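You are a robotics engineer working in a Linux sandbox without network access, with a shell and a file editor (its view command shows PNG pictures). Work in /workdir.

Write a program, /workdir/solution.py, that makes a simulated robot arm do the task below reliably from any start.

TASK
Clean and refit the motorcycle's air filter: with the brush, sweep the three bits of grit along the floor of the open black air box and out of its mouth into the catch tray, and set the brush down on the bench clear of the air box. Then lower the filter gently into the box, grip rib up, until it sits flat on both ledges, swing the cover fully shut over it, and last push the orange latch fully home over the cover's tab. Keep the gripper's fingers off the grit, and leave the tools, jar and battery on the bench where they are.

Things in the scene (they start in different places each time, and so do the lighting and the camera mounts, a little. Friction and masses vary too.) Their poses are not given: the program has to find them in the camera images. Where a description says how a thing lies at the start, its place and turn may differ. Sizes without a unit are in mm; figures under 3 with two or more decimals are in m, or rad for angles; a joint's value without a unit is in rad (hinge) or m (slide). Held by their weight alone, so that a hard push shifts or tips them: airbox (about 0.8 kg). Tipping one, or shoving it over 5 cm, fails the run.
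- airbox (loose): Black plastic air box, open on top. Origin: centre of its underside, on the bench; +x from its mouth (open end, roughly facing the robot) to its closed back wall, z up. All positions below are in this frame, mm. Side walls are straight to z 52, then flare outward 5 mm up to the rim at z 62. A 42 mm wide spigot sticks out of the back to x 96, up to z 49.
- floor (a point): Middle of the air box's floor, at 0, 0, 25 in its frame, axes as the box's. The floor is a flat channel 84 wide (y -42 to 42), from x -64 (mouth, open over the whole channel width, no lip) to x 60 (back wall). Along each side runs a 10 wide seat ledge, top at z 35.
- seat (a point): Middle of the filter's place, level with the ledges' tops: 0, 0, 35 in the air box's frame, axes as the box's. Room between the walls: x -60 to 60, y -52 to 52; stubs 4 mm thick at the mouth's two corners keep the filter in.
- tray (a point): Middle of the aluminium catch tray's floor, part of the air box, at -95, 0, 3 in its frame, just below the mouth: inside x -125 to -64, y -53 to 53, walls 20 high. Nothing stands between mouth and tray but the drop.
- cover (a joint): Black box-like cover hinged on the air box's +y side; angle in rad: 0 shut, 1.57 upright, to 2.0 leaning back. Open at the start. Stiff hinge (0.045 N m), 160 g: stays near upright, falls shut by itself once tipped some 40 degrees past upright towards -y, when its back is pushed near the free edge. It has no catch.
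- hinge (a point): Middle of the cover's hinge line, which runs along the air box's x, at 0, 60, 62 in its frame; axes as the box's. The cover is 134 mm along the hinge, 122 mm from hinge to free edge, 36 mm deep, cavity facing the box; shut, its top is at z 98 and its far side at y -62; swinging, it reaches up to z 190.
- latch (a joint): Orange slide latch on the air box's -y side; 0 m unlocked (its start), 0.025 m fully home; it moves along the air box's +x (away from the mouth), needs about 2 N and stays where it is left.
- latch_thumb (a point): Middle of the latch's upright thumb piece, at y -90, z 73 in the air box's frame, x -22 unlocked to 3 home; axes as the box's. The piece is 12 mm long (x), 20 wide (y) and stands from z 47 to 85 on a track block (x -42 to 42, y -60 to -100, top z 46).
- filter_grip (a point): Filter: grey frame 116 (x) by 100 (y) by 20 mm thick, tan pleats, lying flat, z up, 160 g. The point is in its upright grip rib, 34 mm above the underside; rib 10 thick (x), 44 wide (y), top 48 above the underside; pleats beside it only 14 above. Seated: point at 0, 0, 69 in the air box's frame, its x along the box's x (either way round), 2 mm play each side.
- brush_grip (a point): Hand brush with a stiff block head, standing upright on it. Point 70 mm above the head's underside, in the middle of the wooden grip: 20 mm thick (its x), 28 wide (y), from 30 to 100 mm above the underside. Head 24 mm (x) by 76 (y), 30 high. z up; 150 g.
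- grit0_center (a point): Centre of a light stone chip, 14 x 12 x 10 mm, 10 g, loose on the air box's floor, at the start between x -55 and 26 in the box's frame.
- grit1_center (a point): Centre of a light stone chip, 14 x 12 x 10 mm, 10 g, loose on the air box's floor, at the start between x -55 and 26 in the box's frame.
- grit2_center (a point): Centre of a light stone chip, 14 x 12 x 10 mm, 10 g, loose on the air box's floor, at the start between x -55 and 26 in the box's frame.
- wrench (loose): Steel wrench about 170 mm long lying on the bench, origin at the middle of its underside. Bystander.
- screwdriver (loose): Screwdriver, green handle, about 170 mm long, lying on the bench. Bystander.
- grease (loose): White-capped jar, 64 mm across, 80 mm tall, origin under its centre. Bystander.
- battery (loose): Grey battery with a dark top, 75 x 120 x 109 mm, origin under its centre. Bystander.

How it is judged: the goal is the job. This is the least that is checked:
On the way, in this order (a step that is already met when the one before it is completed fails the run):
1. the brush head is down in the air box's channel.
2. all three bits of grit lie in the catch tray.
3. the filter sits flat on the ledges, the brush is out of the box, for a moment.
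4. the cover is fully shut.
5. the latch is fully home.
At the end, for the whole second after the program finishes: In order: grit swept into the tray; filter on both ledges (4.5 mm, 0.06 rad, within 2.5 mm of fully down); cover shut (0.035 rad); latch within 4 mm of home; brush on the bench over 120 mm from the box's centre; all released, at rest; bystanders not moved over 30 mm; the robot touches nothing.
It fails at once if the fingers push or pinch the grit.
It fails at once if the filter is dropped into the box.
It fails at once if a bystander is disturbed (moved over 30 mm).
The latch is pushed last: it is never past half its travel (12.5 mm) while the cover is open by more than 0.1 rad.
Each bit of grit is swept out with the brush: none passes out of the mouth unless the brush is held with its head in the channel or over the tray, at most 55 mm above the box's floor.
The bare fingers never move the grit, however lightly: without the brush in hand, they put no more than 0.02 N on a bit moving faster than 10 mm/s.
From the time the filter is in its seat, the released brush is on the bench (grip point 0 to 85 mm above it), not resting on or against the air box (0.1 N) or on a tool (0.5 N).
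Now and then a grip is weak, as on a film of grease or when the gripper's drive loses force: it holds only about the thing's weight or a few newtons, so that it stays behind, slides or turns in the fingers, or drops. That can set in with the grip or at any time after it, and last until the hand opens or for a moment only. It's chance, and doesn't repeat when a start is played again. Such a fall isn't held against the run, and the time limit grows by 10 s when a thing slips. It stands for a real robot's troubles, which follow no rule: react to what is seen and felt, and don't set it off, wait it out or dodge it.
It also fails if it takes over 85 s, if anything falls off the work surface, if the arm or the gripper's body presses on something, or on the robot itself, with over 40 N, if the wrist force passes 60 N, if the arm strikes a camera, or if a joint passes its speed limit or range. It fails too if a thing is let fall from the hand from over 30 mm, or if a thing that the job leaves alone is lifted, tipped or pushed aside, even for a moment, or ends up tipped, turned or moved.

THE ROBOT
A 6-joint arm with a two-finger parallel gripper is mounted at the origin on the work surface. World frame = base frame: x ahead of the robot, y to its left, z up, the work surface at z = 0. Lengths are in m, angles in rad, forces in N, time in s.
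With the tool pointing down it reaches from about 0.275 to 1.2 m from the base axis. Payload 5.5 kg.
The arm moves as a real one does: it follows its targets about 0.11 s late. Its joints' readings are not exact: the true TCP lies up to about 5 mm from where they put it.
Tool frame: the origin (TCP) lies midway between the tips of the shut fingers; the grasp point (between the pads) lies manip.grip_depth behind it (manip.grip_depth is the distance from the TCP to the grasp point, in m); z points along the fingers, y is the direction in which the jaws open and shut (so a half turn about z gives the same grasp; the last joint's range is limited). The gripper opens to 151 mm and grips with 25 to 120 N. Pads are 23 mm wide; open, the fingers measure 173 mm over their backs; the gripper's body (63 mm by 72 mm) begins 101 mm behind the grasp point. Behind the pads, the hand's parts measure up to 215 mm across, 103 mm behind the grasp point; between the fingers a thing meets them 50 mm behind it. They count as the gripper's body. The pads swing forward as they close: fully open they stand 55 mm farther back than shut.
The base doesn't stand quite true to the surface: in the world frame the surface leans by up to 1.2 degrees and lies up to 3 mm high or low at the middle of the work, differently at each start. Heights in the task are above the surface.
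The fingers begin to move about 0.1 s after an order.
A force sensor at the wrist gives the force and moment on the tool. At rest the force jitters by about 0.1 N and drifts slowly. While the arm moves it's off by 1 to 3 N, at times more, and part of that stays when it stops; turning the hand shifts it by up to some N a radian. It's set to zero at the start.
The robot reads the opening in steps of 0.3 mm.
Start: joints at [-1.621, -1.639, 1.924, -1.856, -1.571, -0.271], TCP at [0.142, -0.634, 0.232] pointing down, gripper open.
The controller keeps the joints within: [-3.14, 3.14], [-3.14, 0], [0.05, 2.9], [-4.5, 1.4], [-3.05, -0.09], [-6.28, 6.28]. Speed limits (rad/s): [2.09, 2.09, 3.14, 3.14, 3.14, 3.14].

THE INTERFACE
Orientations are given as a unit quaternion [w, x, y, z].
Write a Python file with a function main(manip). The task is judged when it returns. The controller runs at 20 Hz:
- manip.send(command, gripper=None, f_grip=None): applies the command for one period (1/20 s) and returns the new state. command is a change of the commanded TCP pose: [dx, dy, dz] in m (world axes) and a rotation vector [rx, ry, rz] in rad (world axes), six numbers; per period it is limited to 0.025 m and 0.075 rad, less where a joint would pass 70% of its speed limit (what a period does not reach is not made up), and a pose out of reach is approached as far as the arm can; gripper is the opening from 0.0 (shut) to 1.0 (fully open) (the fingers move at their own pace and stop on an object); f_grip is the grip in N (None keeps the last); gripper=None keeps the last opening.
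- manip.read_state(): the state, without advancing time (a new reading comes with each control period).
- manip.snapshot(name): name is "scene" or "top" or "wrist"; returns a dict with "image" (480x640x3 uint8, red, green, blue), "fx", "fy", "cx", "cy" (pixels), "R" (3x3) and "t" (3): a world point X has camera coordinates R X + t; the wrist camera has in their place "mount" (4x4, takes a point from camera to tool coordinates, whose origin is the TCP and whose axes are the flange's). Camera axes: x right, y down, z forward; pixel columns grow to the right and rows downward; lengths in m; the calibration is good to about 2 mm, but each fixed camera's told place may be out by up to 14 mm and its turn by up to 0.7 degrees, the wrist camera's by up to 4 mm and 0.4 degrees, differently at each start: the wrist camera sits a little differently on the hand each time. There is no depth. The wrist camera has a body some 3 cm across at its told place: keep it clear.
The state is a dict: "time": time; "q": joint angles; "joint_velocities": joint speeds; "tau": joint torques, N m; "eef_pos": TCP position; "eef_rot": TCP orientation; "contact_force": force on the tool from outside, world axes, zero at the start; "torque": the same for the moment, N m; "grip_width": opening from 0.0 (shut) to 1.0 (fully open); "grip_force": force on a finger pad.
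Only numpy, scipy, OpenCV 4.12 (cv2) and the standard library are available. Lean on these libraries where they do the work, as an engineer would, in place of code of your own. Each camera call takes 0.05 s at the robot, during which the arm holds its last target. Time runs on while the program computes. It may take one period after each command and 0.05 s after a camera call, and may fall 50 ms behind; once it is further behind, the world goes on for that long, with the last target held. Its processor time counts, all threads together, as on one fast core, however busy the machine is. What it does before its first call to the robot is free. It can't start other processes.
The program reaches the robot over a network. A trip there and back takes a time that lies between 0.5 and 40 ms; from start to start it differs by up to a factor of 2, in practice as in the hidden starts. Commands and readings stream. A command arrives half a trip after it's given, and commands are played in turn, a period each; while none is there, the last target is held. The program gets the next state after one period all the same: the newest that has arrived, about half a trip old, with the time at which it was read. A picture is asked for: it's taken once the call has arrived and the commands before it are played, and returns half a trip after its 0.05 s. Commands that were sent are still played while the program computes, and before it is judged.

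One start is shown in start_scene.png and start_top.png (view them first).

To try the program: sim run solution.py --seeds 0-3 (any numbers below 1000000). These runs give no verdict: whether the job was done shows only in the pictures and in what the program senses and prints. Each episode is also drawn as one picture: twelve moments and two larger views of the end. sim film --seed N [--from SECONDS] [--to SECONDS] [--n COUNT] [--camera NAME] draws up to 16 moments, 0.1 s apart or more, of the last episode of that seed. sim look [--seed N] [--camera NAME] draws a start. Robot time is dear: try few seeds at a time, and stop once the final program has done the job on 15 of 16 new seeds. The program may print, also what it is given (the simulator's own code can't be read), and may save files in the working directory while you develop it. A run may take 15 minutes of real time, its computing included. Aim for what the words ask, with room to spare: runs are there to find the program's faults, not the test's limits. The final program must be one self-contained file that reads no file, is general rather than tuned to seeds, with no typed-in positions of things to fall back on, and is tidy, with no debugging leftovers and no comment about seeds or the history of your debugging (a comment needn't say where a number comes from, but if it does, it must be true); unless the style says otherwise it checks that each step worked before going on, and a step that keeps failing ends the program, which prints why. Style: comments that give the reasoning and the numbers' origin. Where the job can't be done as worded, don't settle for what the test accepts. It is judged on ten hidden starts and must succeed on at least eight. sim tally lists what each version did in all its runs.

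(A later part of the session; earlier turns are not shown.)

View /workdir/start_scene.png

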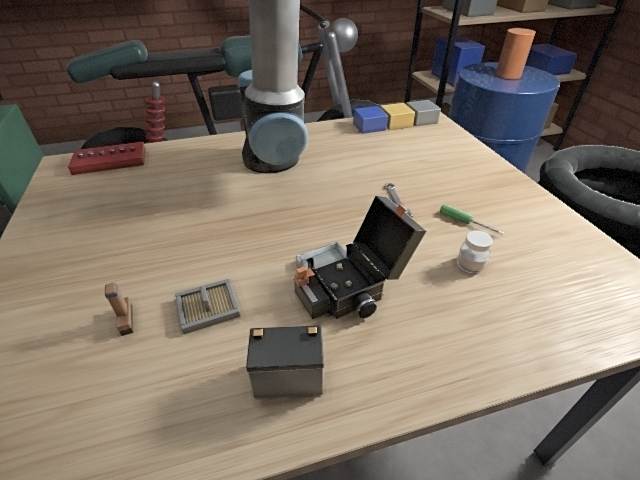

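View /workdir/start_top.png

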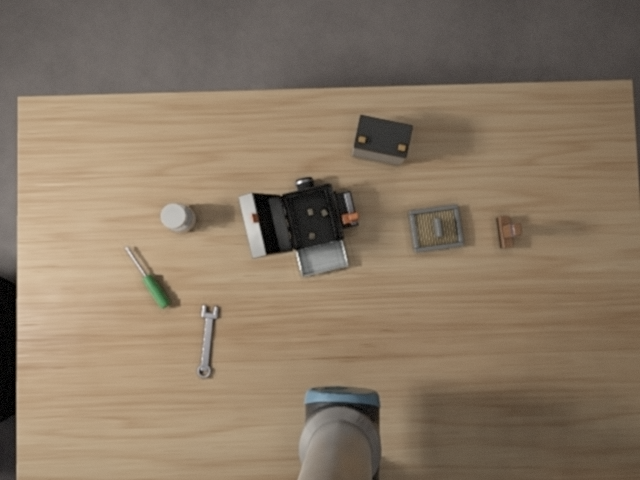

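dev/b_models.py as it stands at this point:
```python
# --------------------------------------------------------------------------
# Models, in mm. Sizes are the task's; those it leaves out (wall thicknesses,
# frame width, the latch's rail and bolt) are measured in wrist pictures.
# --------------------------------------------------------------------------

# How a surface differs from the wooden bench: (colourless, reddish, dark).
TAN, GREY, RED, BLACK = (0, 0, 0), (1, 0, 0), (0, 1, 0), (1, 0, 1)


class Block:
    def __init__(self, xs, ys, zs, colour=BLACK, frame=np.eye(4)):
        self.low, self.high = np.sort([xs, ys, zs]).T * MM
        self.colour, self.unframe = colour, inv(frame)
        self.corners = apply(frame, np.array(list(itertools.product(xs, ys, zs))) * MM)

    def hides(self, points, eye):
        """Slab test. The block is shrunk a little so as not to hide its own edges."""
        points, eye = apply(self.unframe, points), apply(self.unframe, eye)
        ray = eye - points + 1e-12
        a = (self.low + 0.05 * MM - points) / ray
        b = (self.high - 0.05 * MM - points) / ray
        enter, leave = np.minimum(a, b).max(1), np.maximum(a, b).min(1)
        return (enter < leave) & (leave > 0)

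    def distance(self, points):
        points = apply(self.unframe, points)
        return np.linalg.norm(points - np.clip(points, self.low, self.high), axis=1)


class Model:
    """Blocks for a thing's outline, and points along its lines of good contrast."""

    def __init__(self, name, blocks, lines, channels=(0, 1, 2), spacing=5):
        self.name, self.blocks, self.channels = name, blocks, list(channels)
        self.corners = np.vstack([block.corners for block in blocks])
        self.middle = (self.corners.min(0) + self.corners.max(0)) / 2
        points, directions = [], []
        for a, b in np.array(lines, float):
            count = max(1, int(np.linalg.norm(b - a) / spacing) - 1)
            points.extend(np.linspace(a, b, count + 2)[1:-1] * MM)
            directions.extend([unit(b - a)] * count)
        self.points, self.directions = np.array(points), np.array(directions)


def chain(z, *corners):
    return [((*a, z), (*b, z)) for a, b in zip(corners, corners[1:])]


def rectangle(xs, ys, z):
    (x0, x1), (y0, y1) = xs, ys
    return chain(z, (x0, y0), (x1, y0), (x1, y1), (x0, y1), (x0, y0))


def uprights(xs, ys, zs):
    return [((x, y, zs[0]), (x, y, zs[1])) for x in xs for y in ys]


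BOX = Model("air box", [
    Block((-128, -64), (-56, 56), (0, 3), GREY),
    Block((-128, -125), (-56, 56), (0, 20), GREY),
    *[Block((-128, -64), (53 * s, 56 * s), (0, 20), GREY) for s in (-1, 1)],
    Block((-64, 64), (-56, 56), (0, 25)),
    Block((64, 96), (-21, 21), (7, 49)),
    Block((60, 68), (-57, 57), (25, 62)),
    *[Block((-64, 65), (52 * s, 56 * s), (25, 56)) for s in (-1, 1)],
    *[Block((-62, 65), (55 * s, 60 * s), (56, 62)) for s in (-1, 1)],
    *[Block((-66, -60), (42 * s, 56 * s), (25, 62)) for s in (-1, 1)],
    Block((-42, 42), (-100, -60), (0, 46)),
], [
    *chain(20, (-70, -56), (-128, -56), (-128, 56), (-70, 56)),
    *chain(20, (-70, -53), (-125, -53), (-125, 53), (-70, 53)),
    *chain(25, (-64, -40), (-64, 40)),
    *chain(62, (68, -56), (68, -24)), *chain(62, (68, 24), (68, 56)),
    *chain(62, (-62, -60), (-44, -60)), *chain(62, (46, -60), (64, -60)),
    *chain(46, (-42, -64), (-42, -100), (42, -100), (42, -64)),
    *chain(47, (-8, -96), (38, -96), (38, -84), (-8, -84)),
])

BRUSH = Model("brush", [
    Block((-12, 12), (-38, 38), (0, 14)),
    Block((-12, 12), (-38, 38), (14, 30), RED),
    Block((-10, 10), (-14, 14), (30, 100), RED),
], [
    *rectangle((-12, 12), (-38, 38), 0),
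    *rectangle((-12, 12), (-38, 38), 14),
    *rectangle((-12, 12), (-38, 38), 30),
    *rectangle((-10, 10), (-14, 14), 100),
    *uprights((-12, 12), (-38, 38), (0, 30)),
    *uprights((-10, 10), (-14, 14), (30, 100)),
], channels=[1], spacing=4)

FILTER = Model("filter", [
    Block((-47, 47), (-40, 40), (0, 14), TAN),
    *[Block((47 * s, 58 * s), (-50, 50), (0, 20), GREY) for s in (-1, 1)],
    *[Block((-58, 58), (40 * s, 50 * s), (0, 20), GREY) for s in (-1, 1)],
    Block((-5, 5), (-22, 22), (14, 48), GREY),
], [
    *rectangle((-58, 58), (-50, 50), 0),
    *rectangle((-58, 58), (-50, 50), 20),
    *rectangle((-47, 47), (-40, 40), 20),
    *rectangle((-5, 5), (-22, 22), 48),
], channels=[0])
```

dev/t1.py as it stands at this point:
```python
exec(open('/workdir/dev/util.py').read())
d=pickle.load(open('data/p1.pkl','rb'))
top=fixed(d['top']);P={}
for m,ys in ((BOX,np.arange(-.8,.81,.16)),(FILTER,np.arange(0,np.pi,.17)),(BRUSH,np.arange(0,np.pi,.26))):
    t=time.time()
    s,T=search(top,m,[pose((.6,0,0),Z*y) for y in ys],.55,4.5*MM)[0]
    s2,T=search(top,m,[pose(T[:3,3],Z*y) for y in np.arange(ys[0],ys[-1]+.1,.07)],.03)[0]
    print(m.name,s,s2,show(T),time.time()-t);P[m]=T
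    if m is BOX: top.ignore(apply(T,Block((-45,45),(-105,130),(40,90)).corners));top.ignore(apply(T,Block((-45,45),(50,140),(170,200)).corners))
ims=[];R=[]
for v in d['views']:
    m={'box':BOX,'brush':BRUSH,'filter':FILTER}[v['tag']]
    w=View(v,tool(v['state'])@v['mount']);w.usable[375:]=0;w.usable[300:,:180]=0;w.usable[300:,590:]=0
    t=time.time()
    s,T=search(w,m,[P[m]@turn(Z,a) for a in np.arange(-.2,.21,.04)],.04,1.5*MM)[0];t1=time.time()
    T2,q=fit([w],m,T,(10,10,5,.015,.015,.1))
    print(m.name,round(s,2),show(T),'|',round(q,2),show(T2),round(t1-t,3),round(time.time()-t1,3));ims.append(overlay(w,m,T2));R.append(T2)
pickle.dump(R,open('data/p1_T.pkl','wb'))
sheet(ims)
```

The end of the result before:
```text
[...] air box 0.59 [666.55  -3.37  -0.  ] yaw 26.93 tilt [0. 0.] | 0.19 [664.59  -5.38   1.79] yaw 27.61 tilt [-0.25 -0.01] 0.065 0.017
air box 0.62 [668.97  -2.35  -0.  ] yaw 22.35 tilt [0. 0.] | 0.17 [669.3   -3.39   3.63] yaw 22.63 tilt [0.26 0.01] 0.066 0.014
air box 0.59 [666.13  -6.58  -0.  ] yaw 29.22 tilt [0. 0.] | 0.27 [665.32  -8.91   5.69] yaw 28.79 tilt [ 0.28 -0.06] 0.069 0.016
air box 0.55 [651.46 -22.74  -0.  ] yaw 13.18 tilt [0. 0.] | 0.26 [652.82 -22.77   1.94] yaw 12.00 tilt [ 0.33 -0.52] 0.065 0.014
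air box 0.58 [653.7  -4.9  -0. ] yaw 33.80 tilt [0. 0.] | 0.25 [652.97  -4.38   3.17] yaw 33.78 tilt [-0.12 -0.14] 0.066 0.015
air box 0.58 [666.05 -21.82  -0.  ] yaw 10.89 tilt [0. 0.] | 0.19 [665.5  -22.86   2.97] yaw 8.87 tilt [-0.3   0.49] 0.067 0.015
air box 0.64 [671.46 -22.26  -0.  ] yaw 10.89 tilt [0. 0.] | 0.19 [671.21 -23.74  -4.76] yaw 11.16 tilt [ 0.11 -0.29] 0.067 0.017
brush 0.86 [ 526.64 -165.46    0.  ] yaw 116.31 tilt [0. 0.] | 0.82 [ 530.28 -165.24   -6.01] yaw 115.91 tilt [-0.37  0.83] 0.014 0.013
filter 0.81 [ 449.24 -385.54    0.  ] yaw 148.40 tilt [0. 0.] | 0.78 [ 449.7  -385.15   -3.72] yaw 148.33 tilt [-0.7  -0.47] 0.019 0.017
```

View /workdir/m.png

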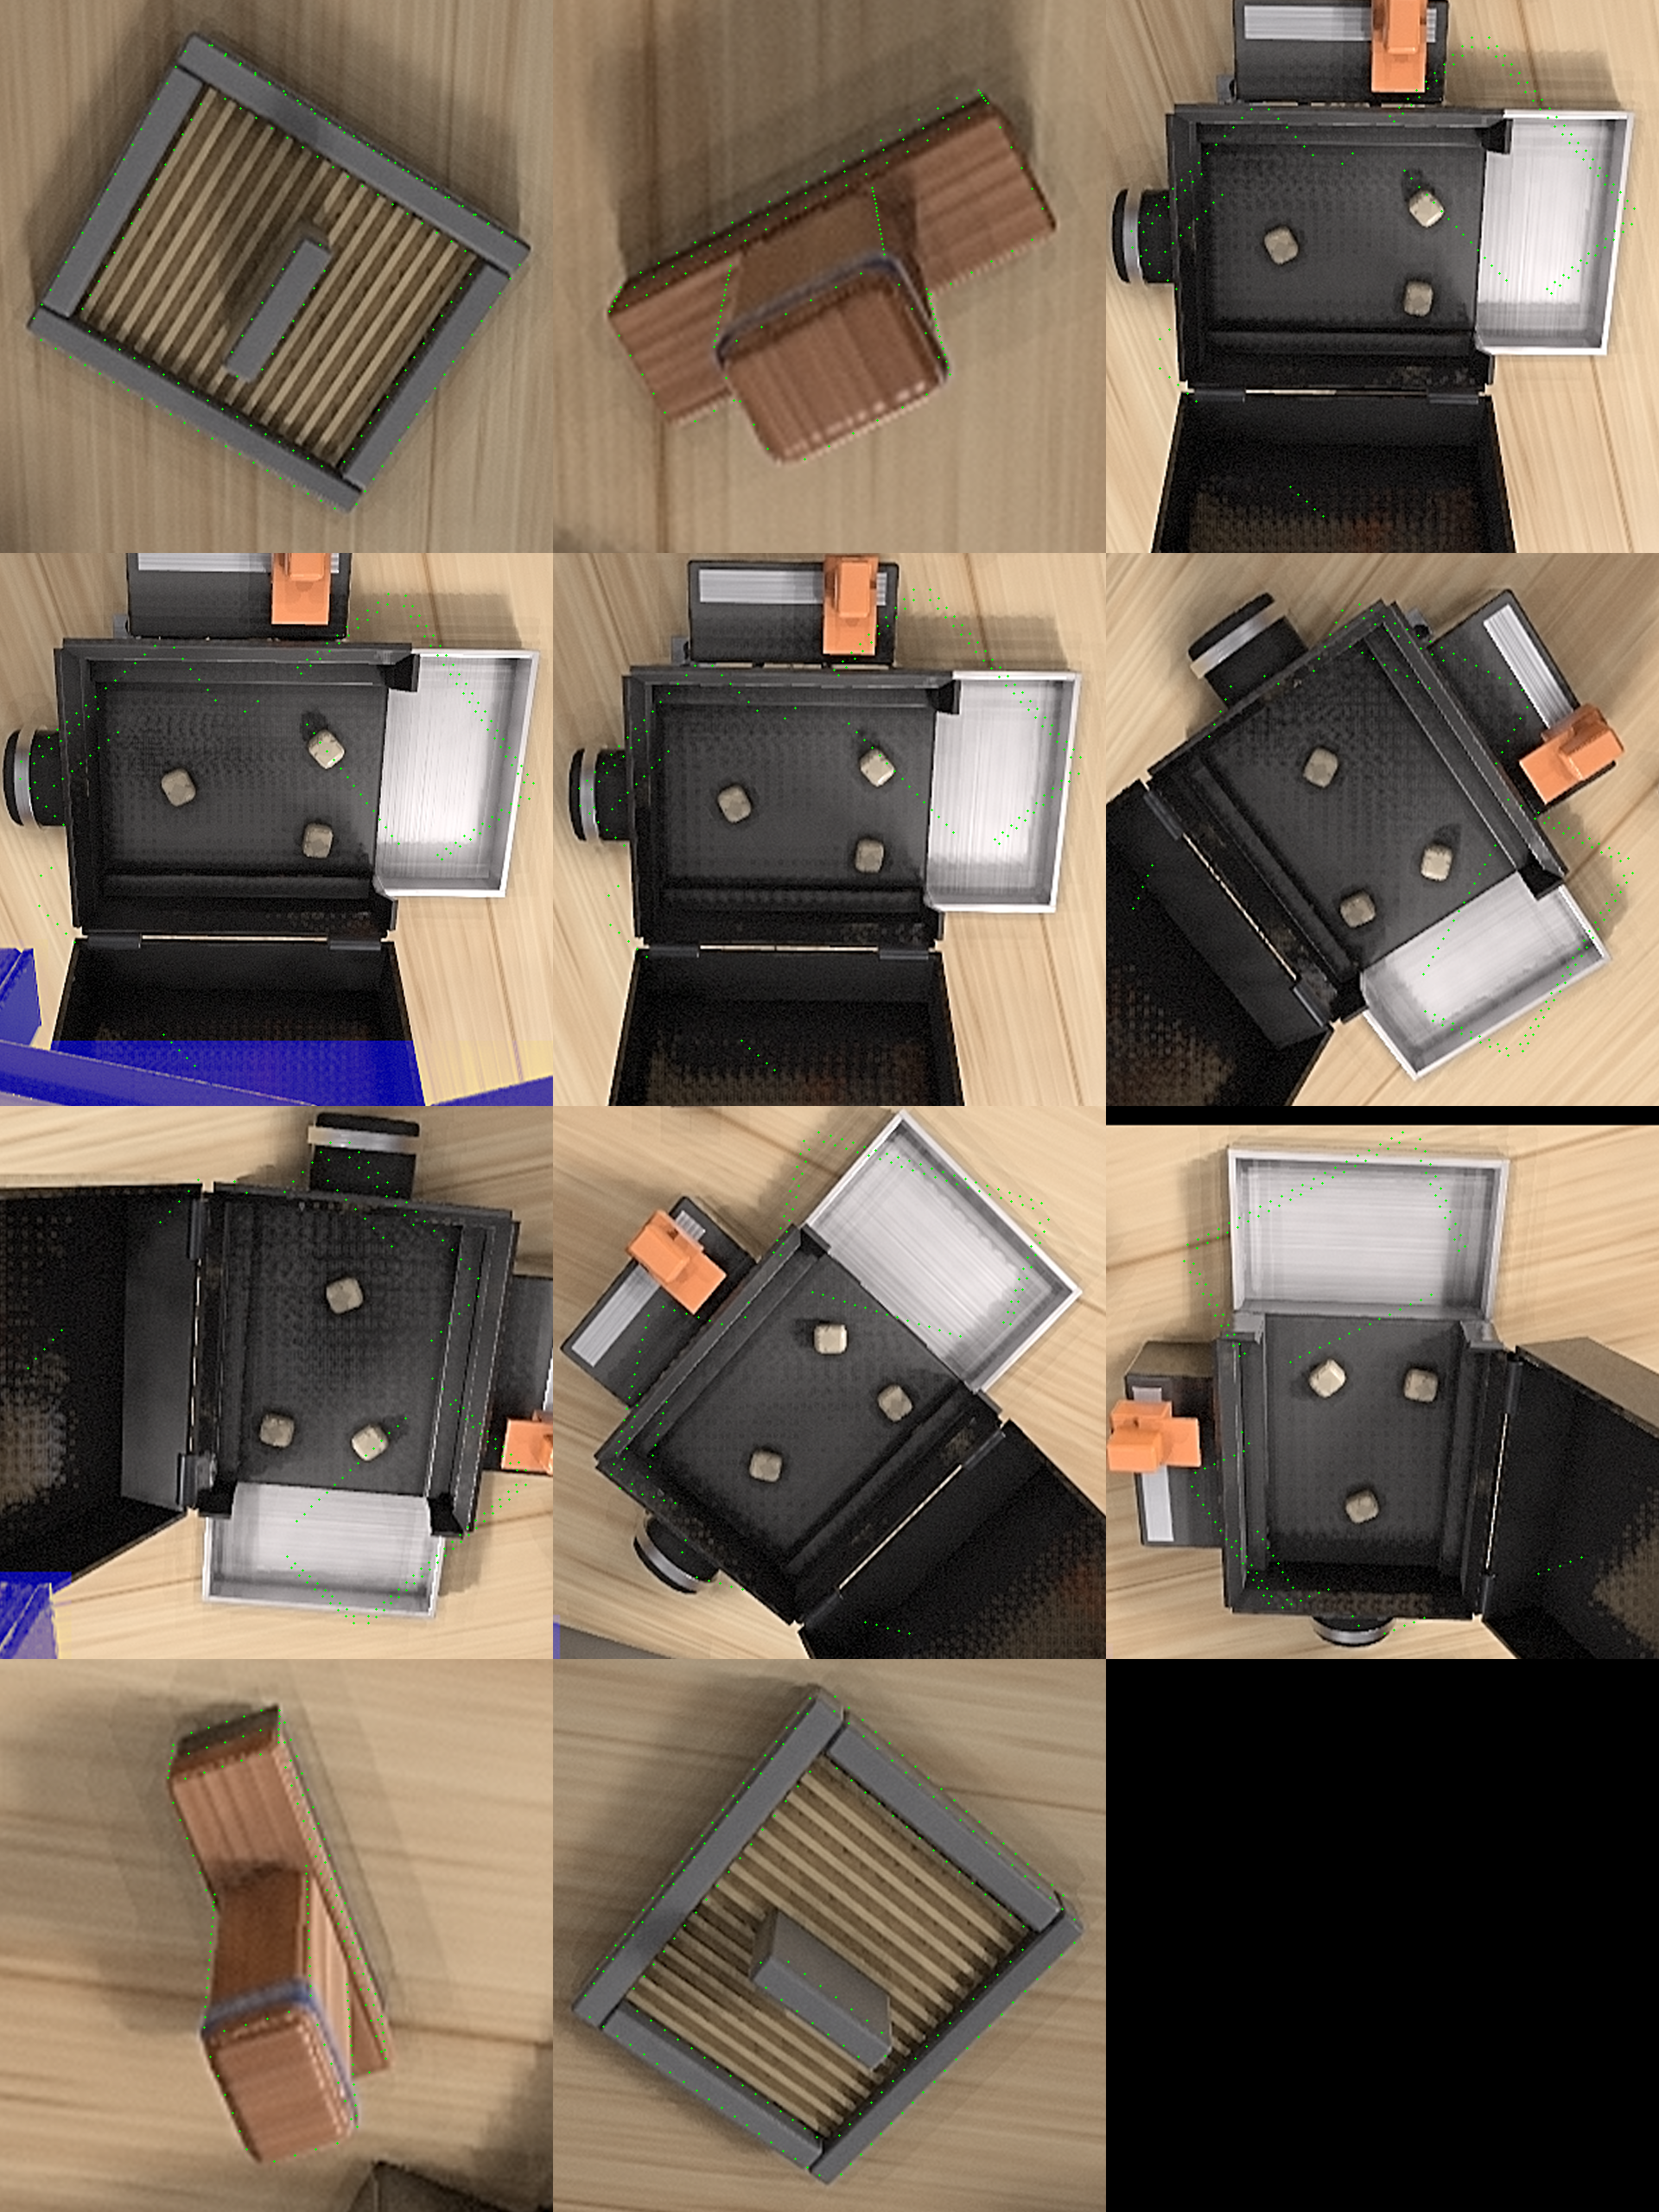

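```bash
cd /workdir; python3 - <<'E'
s=open('dev/b_models.py').read()
s=s.replace('BOX = Model("air box", [','BOX_BLOCKS = [').replace('''(0, 46)),
], [''','''(0, 46)),
]
BOX_LINES = [''').replace('''(-8, -84)),
])
''','''(-8, -84)),
]


def cover_frame(angle):
    return at(0, 60, 62) @ turn(X, -angle)


def latch_blocks(travel):
    frame = at(-22 + travel, -90, 0)
    return [Block((-10, 10), (-10, 10), (47, 68), RED, frame),
            Block((-10, 10), (0, 24), (68, 73), RED, frame),
            Block((-6, 6), (-10, 10), (47, 85), RED, frame)]


def box_model(cover_angle):
    cover = Block((-67, 67), (-122, 0), (0, 36), BLACK, cover_frame(cover_angle))
    return Model("air box", BOX_BLOCKS + latch_blocks(0) + [cover], BOX_LINES)

''')
open('dev/b_models.py','w').write(s)
E
sed -i 's/^top=fixed/BOX=box_model(1.85);top=fixed/' dev/t1.py; OMP_NUM_THREADS=1 python3 dev/t1.py
```

View /workdir/m.png

```text
air box 0.8587006330490112 0.8410675525665283 [662.17 -41.48   0.  ] yaw -17.76 tilt [0. 0.] 0.18459653854370117
filter 0.7663832306861877 0.8019353151321411 [ 445.78 -384.51    0.  ] yaw 148.40 tilt [0. 0.] 0.05030059814453125
brush 0.8637765049934387 0.8654163479804993 [ 524.37 -161.22    0.  ] yaw 116.31 tilt [0. 0.] 0.01878643035888672
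filter 0.82 [ 445.78 -382.98    0.  ] yaw 148.40 tilt [0. 0.] | 0.88 [ 445.14 -380.92   -3.48] yaw 148.42 tilt [-0.78 -1.24] 0.022 0.013
brush 0.92 [ 522.87 -161.22    0.  ] yaw 118.60 tilt [0. 0.] | 0.74 [ 522.79 -158.5    -4.98] yaw 118.70 tilt [-0.57 -0.84] 0.012 0.013
air box 0.67 [659.21 -47.52   0.  ] yaw -17.76 tilt [0. 0.] | 1.0 [660.03 -45.75   6.26] yaw -16.79 tilt [-0.39 -0.61] 0.071 0.014
air box 0.58 [659.63 -46.09   0.  ] yaw -17.76 tilt [0. 0.] | 1.0 [659.67 -45.5    6.33] yaw -16.76 tilt [-0.41 -0.65] 0.074 0.013
air box 0.68 [659.21 -47.5    0.  ] yaw -17.76 tilt [0. 0.] | 1.0 [660.13 -45.83   6.29] yaw -16.80 tilt [-0.4  -0.66] 0.072 0.014
air box 0.76 [655.65 -45.9    0.  ] yaw -17.76 tilt [0. 0.] | 1.0 [656.87 -46.02   6.9 ] yaw -16.75 tilt [-0.34 -0.86] 0.071 0.013
air box 0.73 [654.22 -45.72   0.  ] yaw -15.47 tilt [0. 0.] | 1.0 [655.47 -47.89   7.35] yaw -16.69 tilt [-0.3  -0.79] 0.074 0.014
air box 0.78 [663.02 -47.84   0.  ] yaw -17.76 tilt [0. 0.] | 1.0 [662.22 -48.25   6.02] yaw -16.85 tilt [-0.32 -0.28] 0.071 0.013
air box 0.77 [664.98 -50.23   0.  ] yaw -17.76 tilt [0. 0.] | 0.97 [661.23 -51.17   6.5 ] yaw -17.08 tilt [0.37 0.17] 0.076 0.017
brush 0.86 [ 526.64 -165.46    0.  ] yaw 116.31 tilt [0. 0.] | 0.82 [ 530.28 -165.24   -6.01] yaw 115.91 tilt [-0.37  0.83] 0.01 0.013
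filter 0.81 [ 449.24 -385.54    0.  ] yaw 148.40 tilt [0. 0.] | 0.78 [ 449.7  -385.15   -3.72] yaw 148.33 tilt [-0.7  -0.47] 0.018 0.017
```

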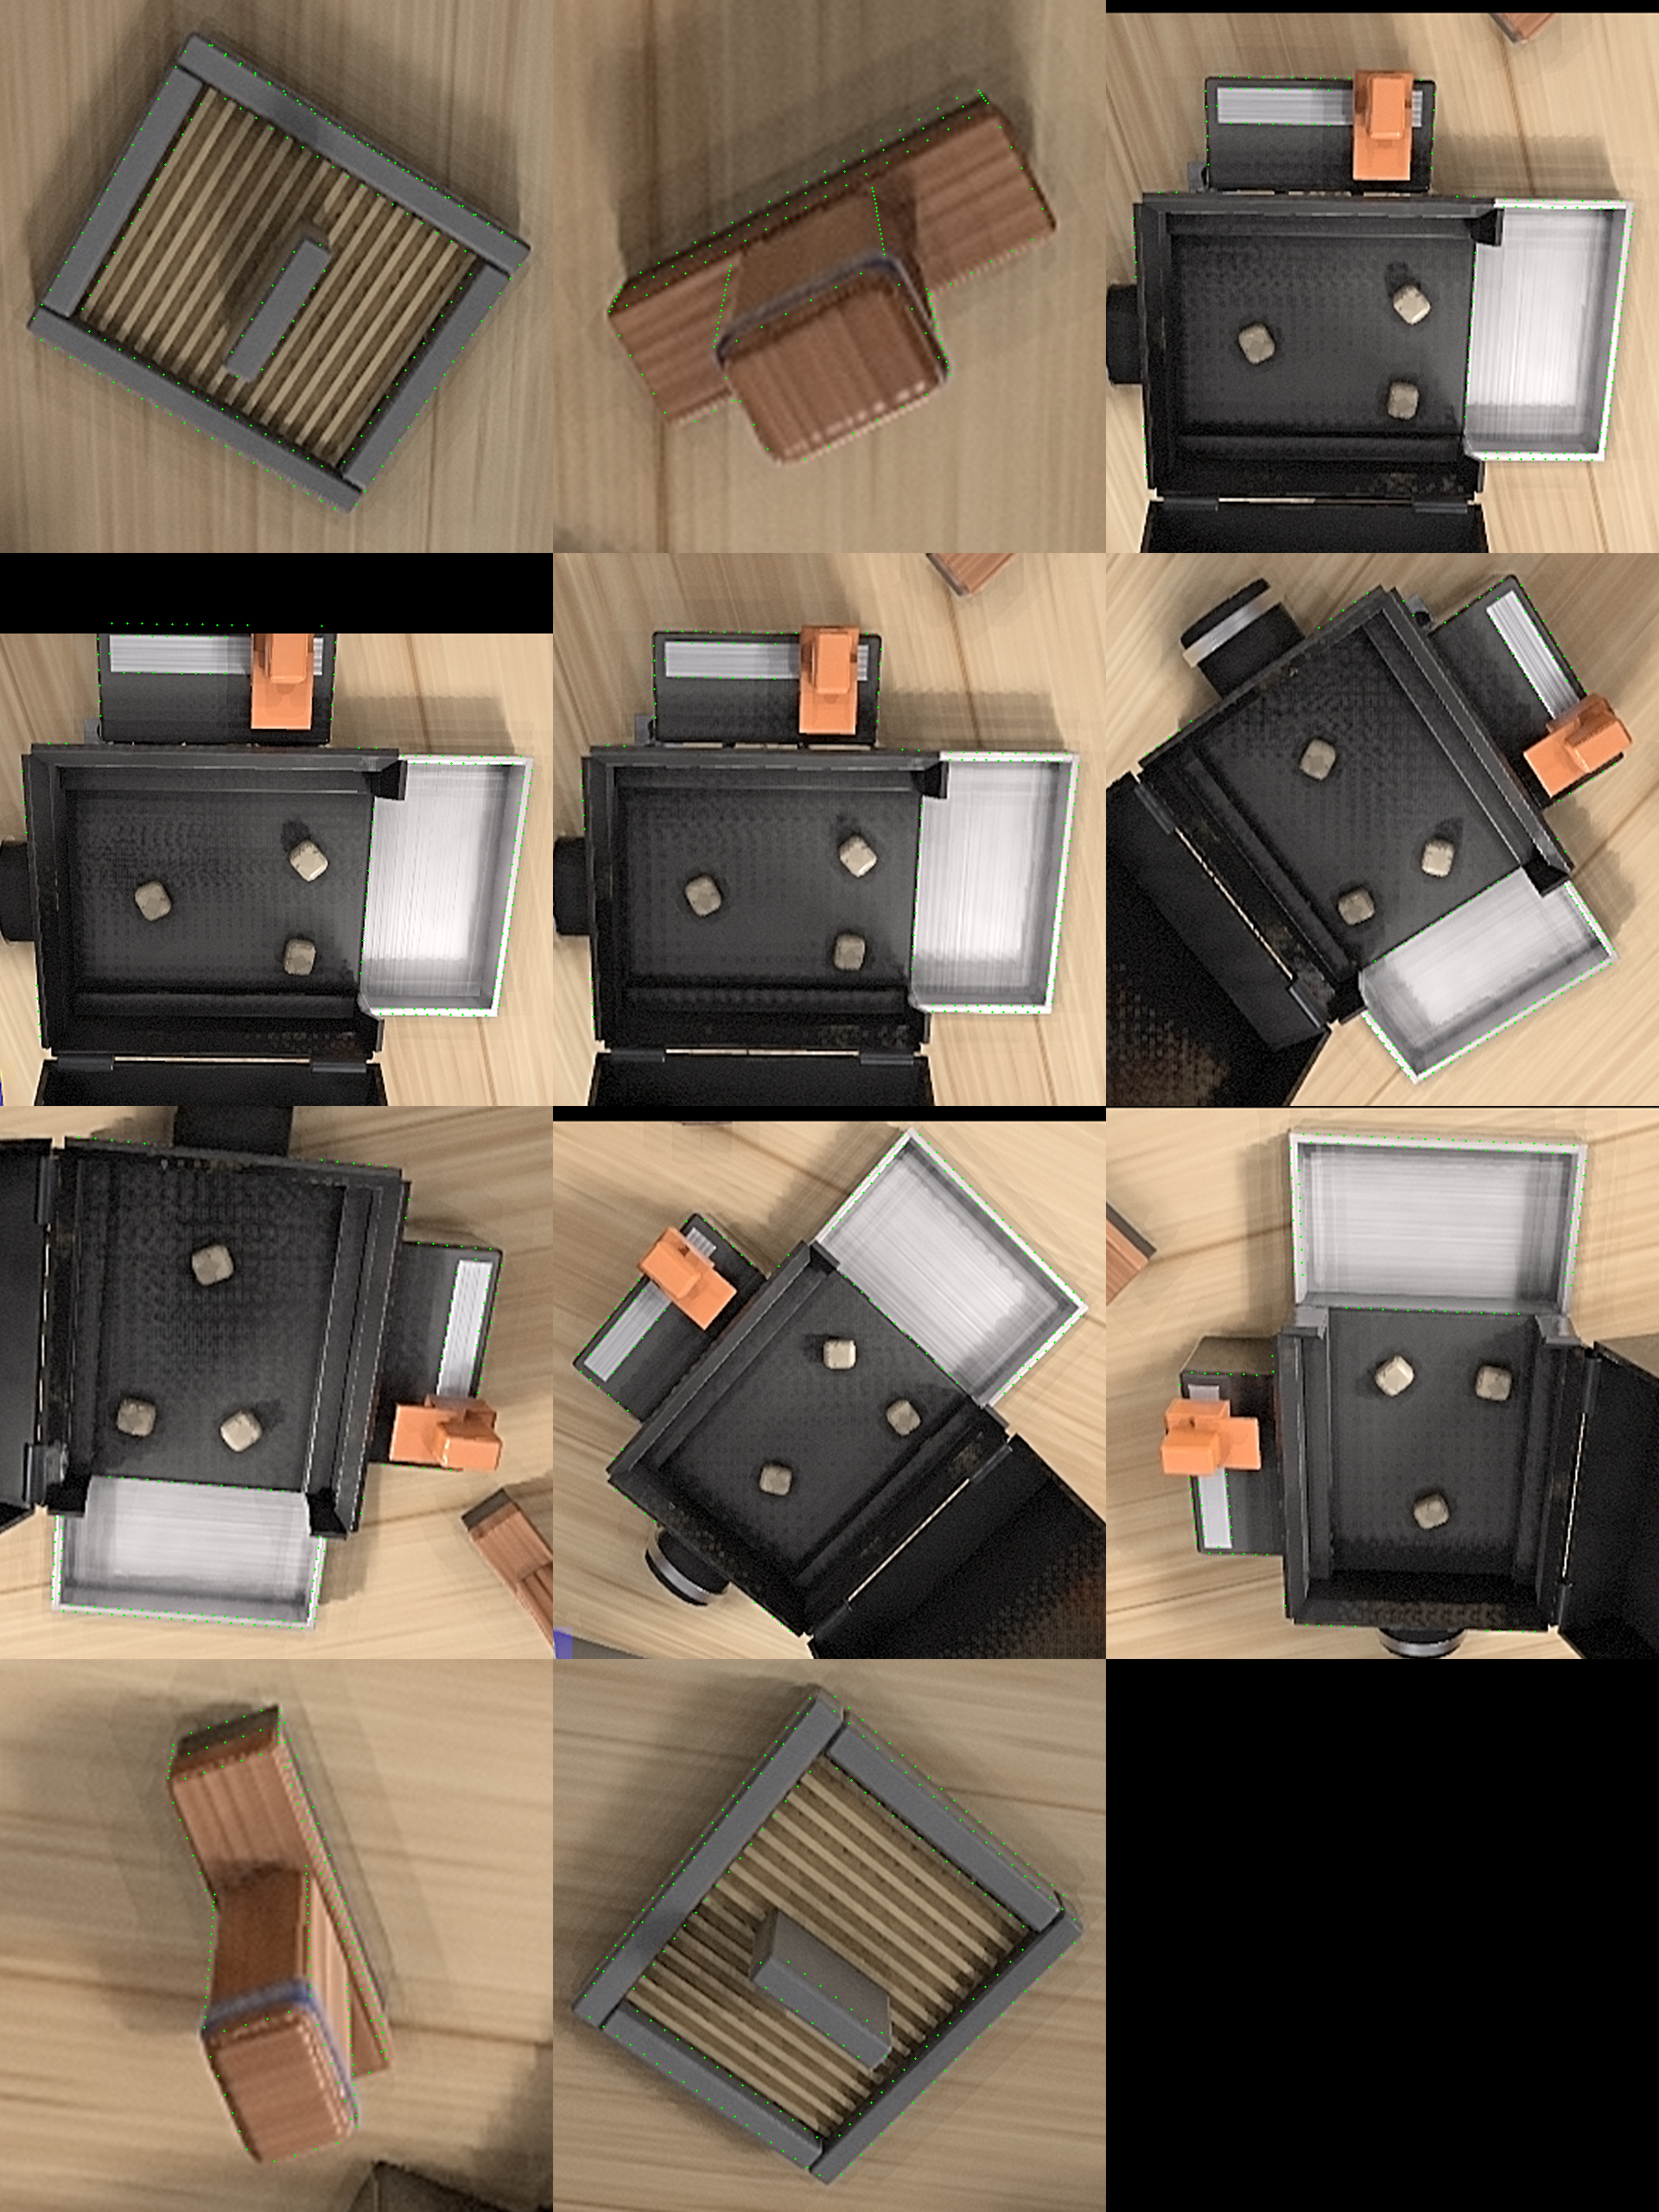

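```bash
cd /workdir; cat > dev/t2.py <<'E'
exec(open('/workdir/dev/util.py').read())
d=pickle.load(open('data/p1.pkl','rb'));R=pickle.load(open('data/p1_T.pkl','rb'))
BOX=box_model(1.85)
E=[]
def mk(v,C=np.eye(4)):
    w=View(v,tool(v['state'])@C@v['mount']);w.usable[375:]=0;w.usable[300:,:180]=0;w.usable[300:,590:]=0;return w
for v,T in zip(d['views'],R):
    if v['tag']=='box': E.append((v,find_edges(mk(v),BOX,T,2)))
for free in (0,1):
  def res(x):
    T=R[2]@pose(x[:3]*MM,x[3:6]*MM);C=pose(x[6:9]*MM,x[9:12]*MM);o=[]
    for v,(p,n,px,_) in E:
        w=View(v,tool(v['state'])@C@v['mount']);u=(w.project(apply(T,p))-w.centre)
        u=u*(1+free*(x[12]*1e-3+x[13]*1e-3*(u**2).sum(1,keepdims=True)/534**2))+w.centre
        o.append(((u-px)*n).sum(1))
    return np.concatenate(o+[x*1e-3])
  r=least_squares(res,np.zeros(14),loss='soft_l1',f_scale=.5);print(r.x,np.std(r.fun),show(R[2]@pose(r.x[:3]*MM,r.x[3:6]*MM)))
  if not free: C=pose(r.x[6:9]*MM,r.x[9:12]*MM);TB=R[2]@pose(r.x[:3]*MM,r.x[3:6]*MM)
pickle.dump((C,TB),open('data/C0.pkl','wb'))
for m,ix in((BRUSH,[1,9,5,6,8]),(FILTER,[0,10])):
    ws=[mk(d['views'][i],C) for i in ix]
    T,q=fit(ws,m,R[ix[0]],(10,10,10,.03,.03,.1),(10,8,5,3,2));print(m.name,q,show(T),'in box',show(inv(TB)@T))
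    for w in ws:
        T1,q=fit([w],m,T,(10,10,10,.03,.03,.1));print('   ',q,show(T1))
p0=pickle.load(open('data/p0_0.pkl','rb'))
ims=[]
for v,pts in ((p0['w2'],[(x,y,z) for x in(-11.5,11.5) for y in (-10,-5,0,5,10) for z in (0,-10,-20,-30)]),(p0['wrist'],[(x,y,z) for x in(-11.5,11.5) for y in (-75.5,-80.5,-85.5) for z in (-55,-65,-75,-85)]),(d['views'][2],[(x,y,z) for x in(-11.5,11.5) for y in (75.5,80.5,85.5) for z in (-55,-65,-75,-85)])):
    w=View(v,C@v['mount']);m=Model('p',[Block((0,1),(0,1),(500,501))],[((0,0,0),(1,1,1))]);m.points=np.array(pts)*MM;ims.append(overlay(w,m,np.eye(4)))
for i in (3,5,8):
    w=mk(d['views'][i],C);b=latch_blocks(0);m=Model('p',b,[((0,0,0),(1,1,1))]);m.points=m.corners;ims.append(overlay(w,m,TB))
sheet(ims)
E
OMP_NUM_THREADS=1 python3 dev/t2.py
```

View /workdir/m.png

```text
[-0.46 -3.83 -2.94  1.91  7.43 -9.15  3.79 -0.92  2.87 -7.58 -1.1   8.94  0.    0.  ] 0.3669944179200184 [658.5  -49.25   3.27] yaw -17.31 tilt [-0.01 -0.84]
[ -0.44  -3.81  -2.91   1.19   6.66  -7.05   3.71  -0.86   3.07  -7.2   -1.09   6.87   0.97 -11.83] 0.36171647121020056 [658.53 -49.24   3.3 ] yaw -17.19 tilt [-0.04 -0.79]
brush 0.6147859922178989 [ 521.64 -162.8    -2.83] yaw 116.82 tilt [-0.1  -0.72] in box [ -96.86 -149.2    -4.4 ] yaw 134.13 tilt [-0.12  0.09]
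    0.7647058823529411 [ 522.09 -161.59   -9.3 ] yaw 116.94 tilt [ 0.08 -1.1 ]
    0.8292682926829268 [ 526.67 -164.6    -9.03] yaw 115.18 tilt [-0.57 -0.1 ]
    0.8159509202453987 [ 515.04 -164.21  -10.12] yaw 115.80 tilt [ 1.22 -0.34]
    0.9397590361445783 [ 513.64 -166.63  -11.47] yaw 116.93 tilt [1.12 0.23]
    0.6111111111111112 [ 519.78 -160.09   -0.4 ] yaw 115.19 tilt [ 0.84 -1.04]
filter 0.729064039408867 [ 445.28 -385.61   -4.18] yaw 147.84 tilt [-1.99  0.66] in box [-103.48 -384.64   -2.48] yaw 165.17 tilt [-2.34  0.85]
    0.8374384236453202 [ 445.57 -384.94   -4.92] yaw 147.89 tilt [-2.6  -1.02]
    0.7339901477832512 [ 446.88 -385.15   -7.  ] yaw 147.99 tilt [-1.81 -1.56]
```

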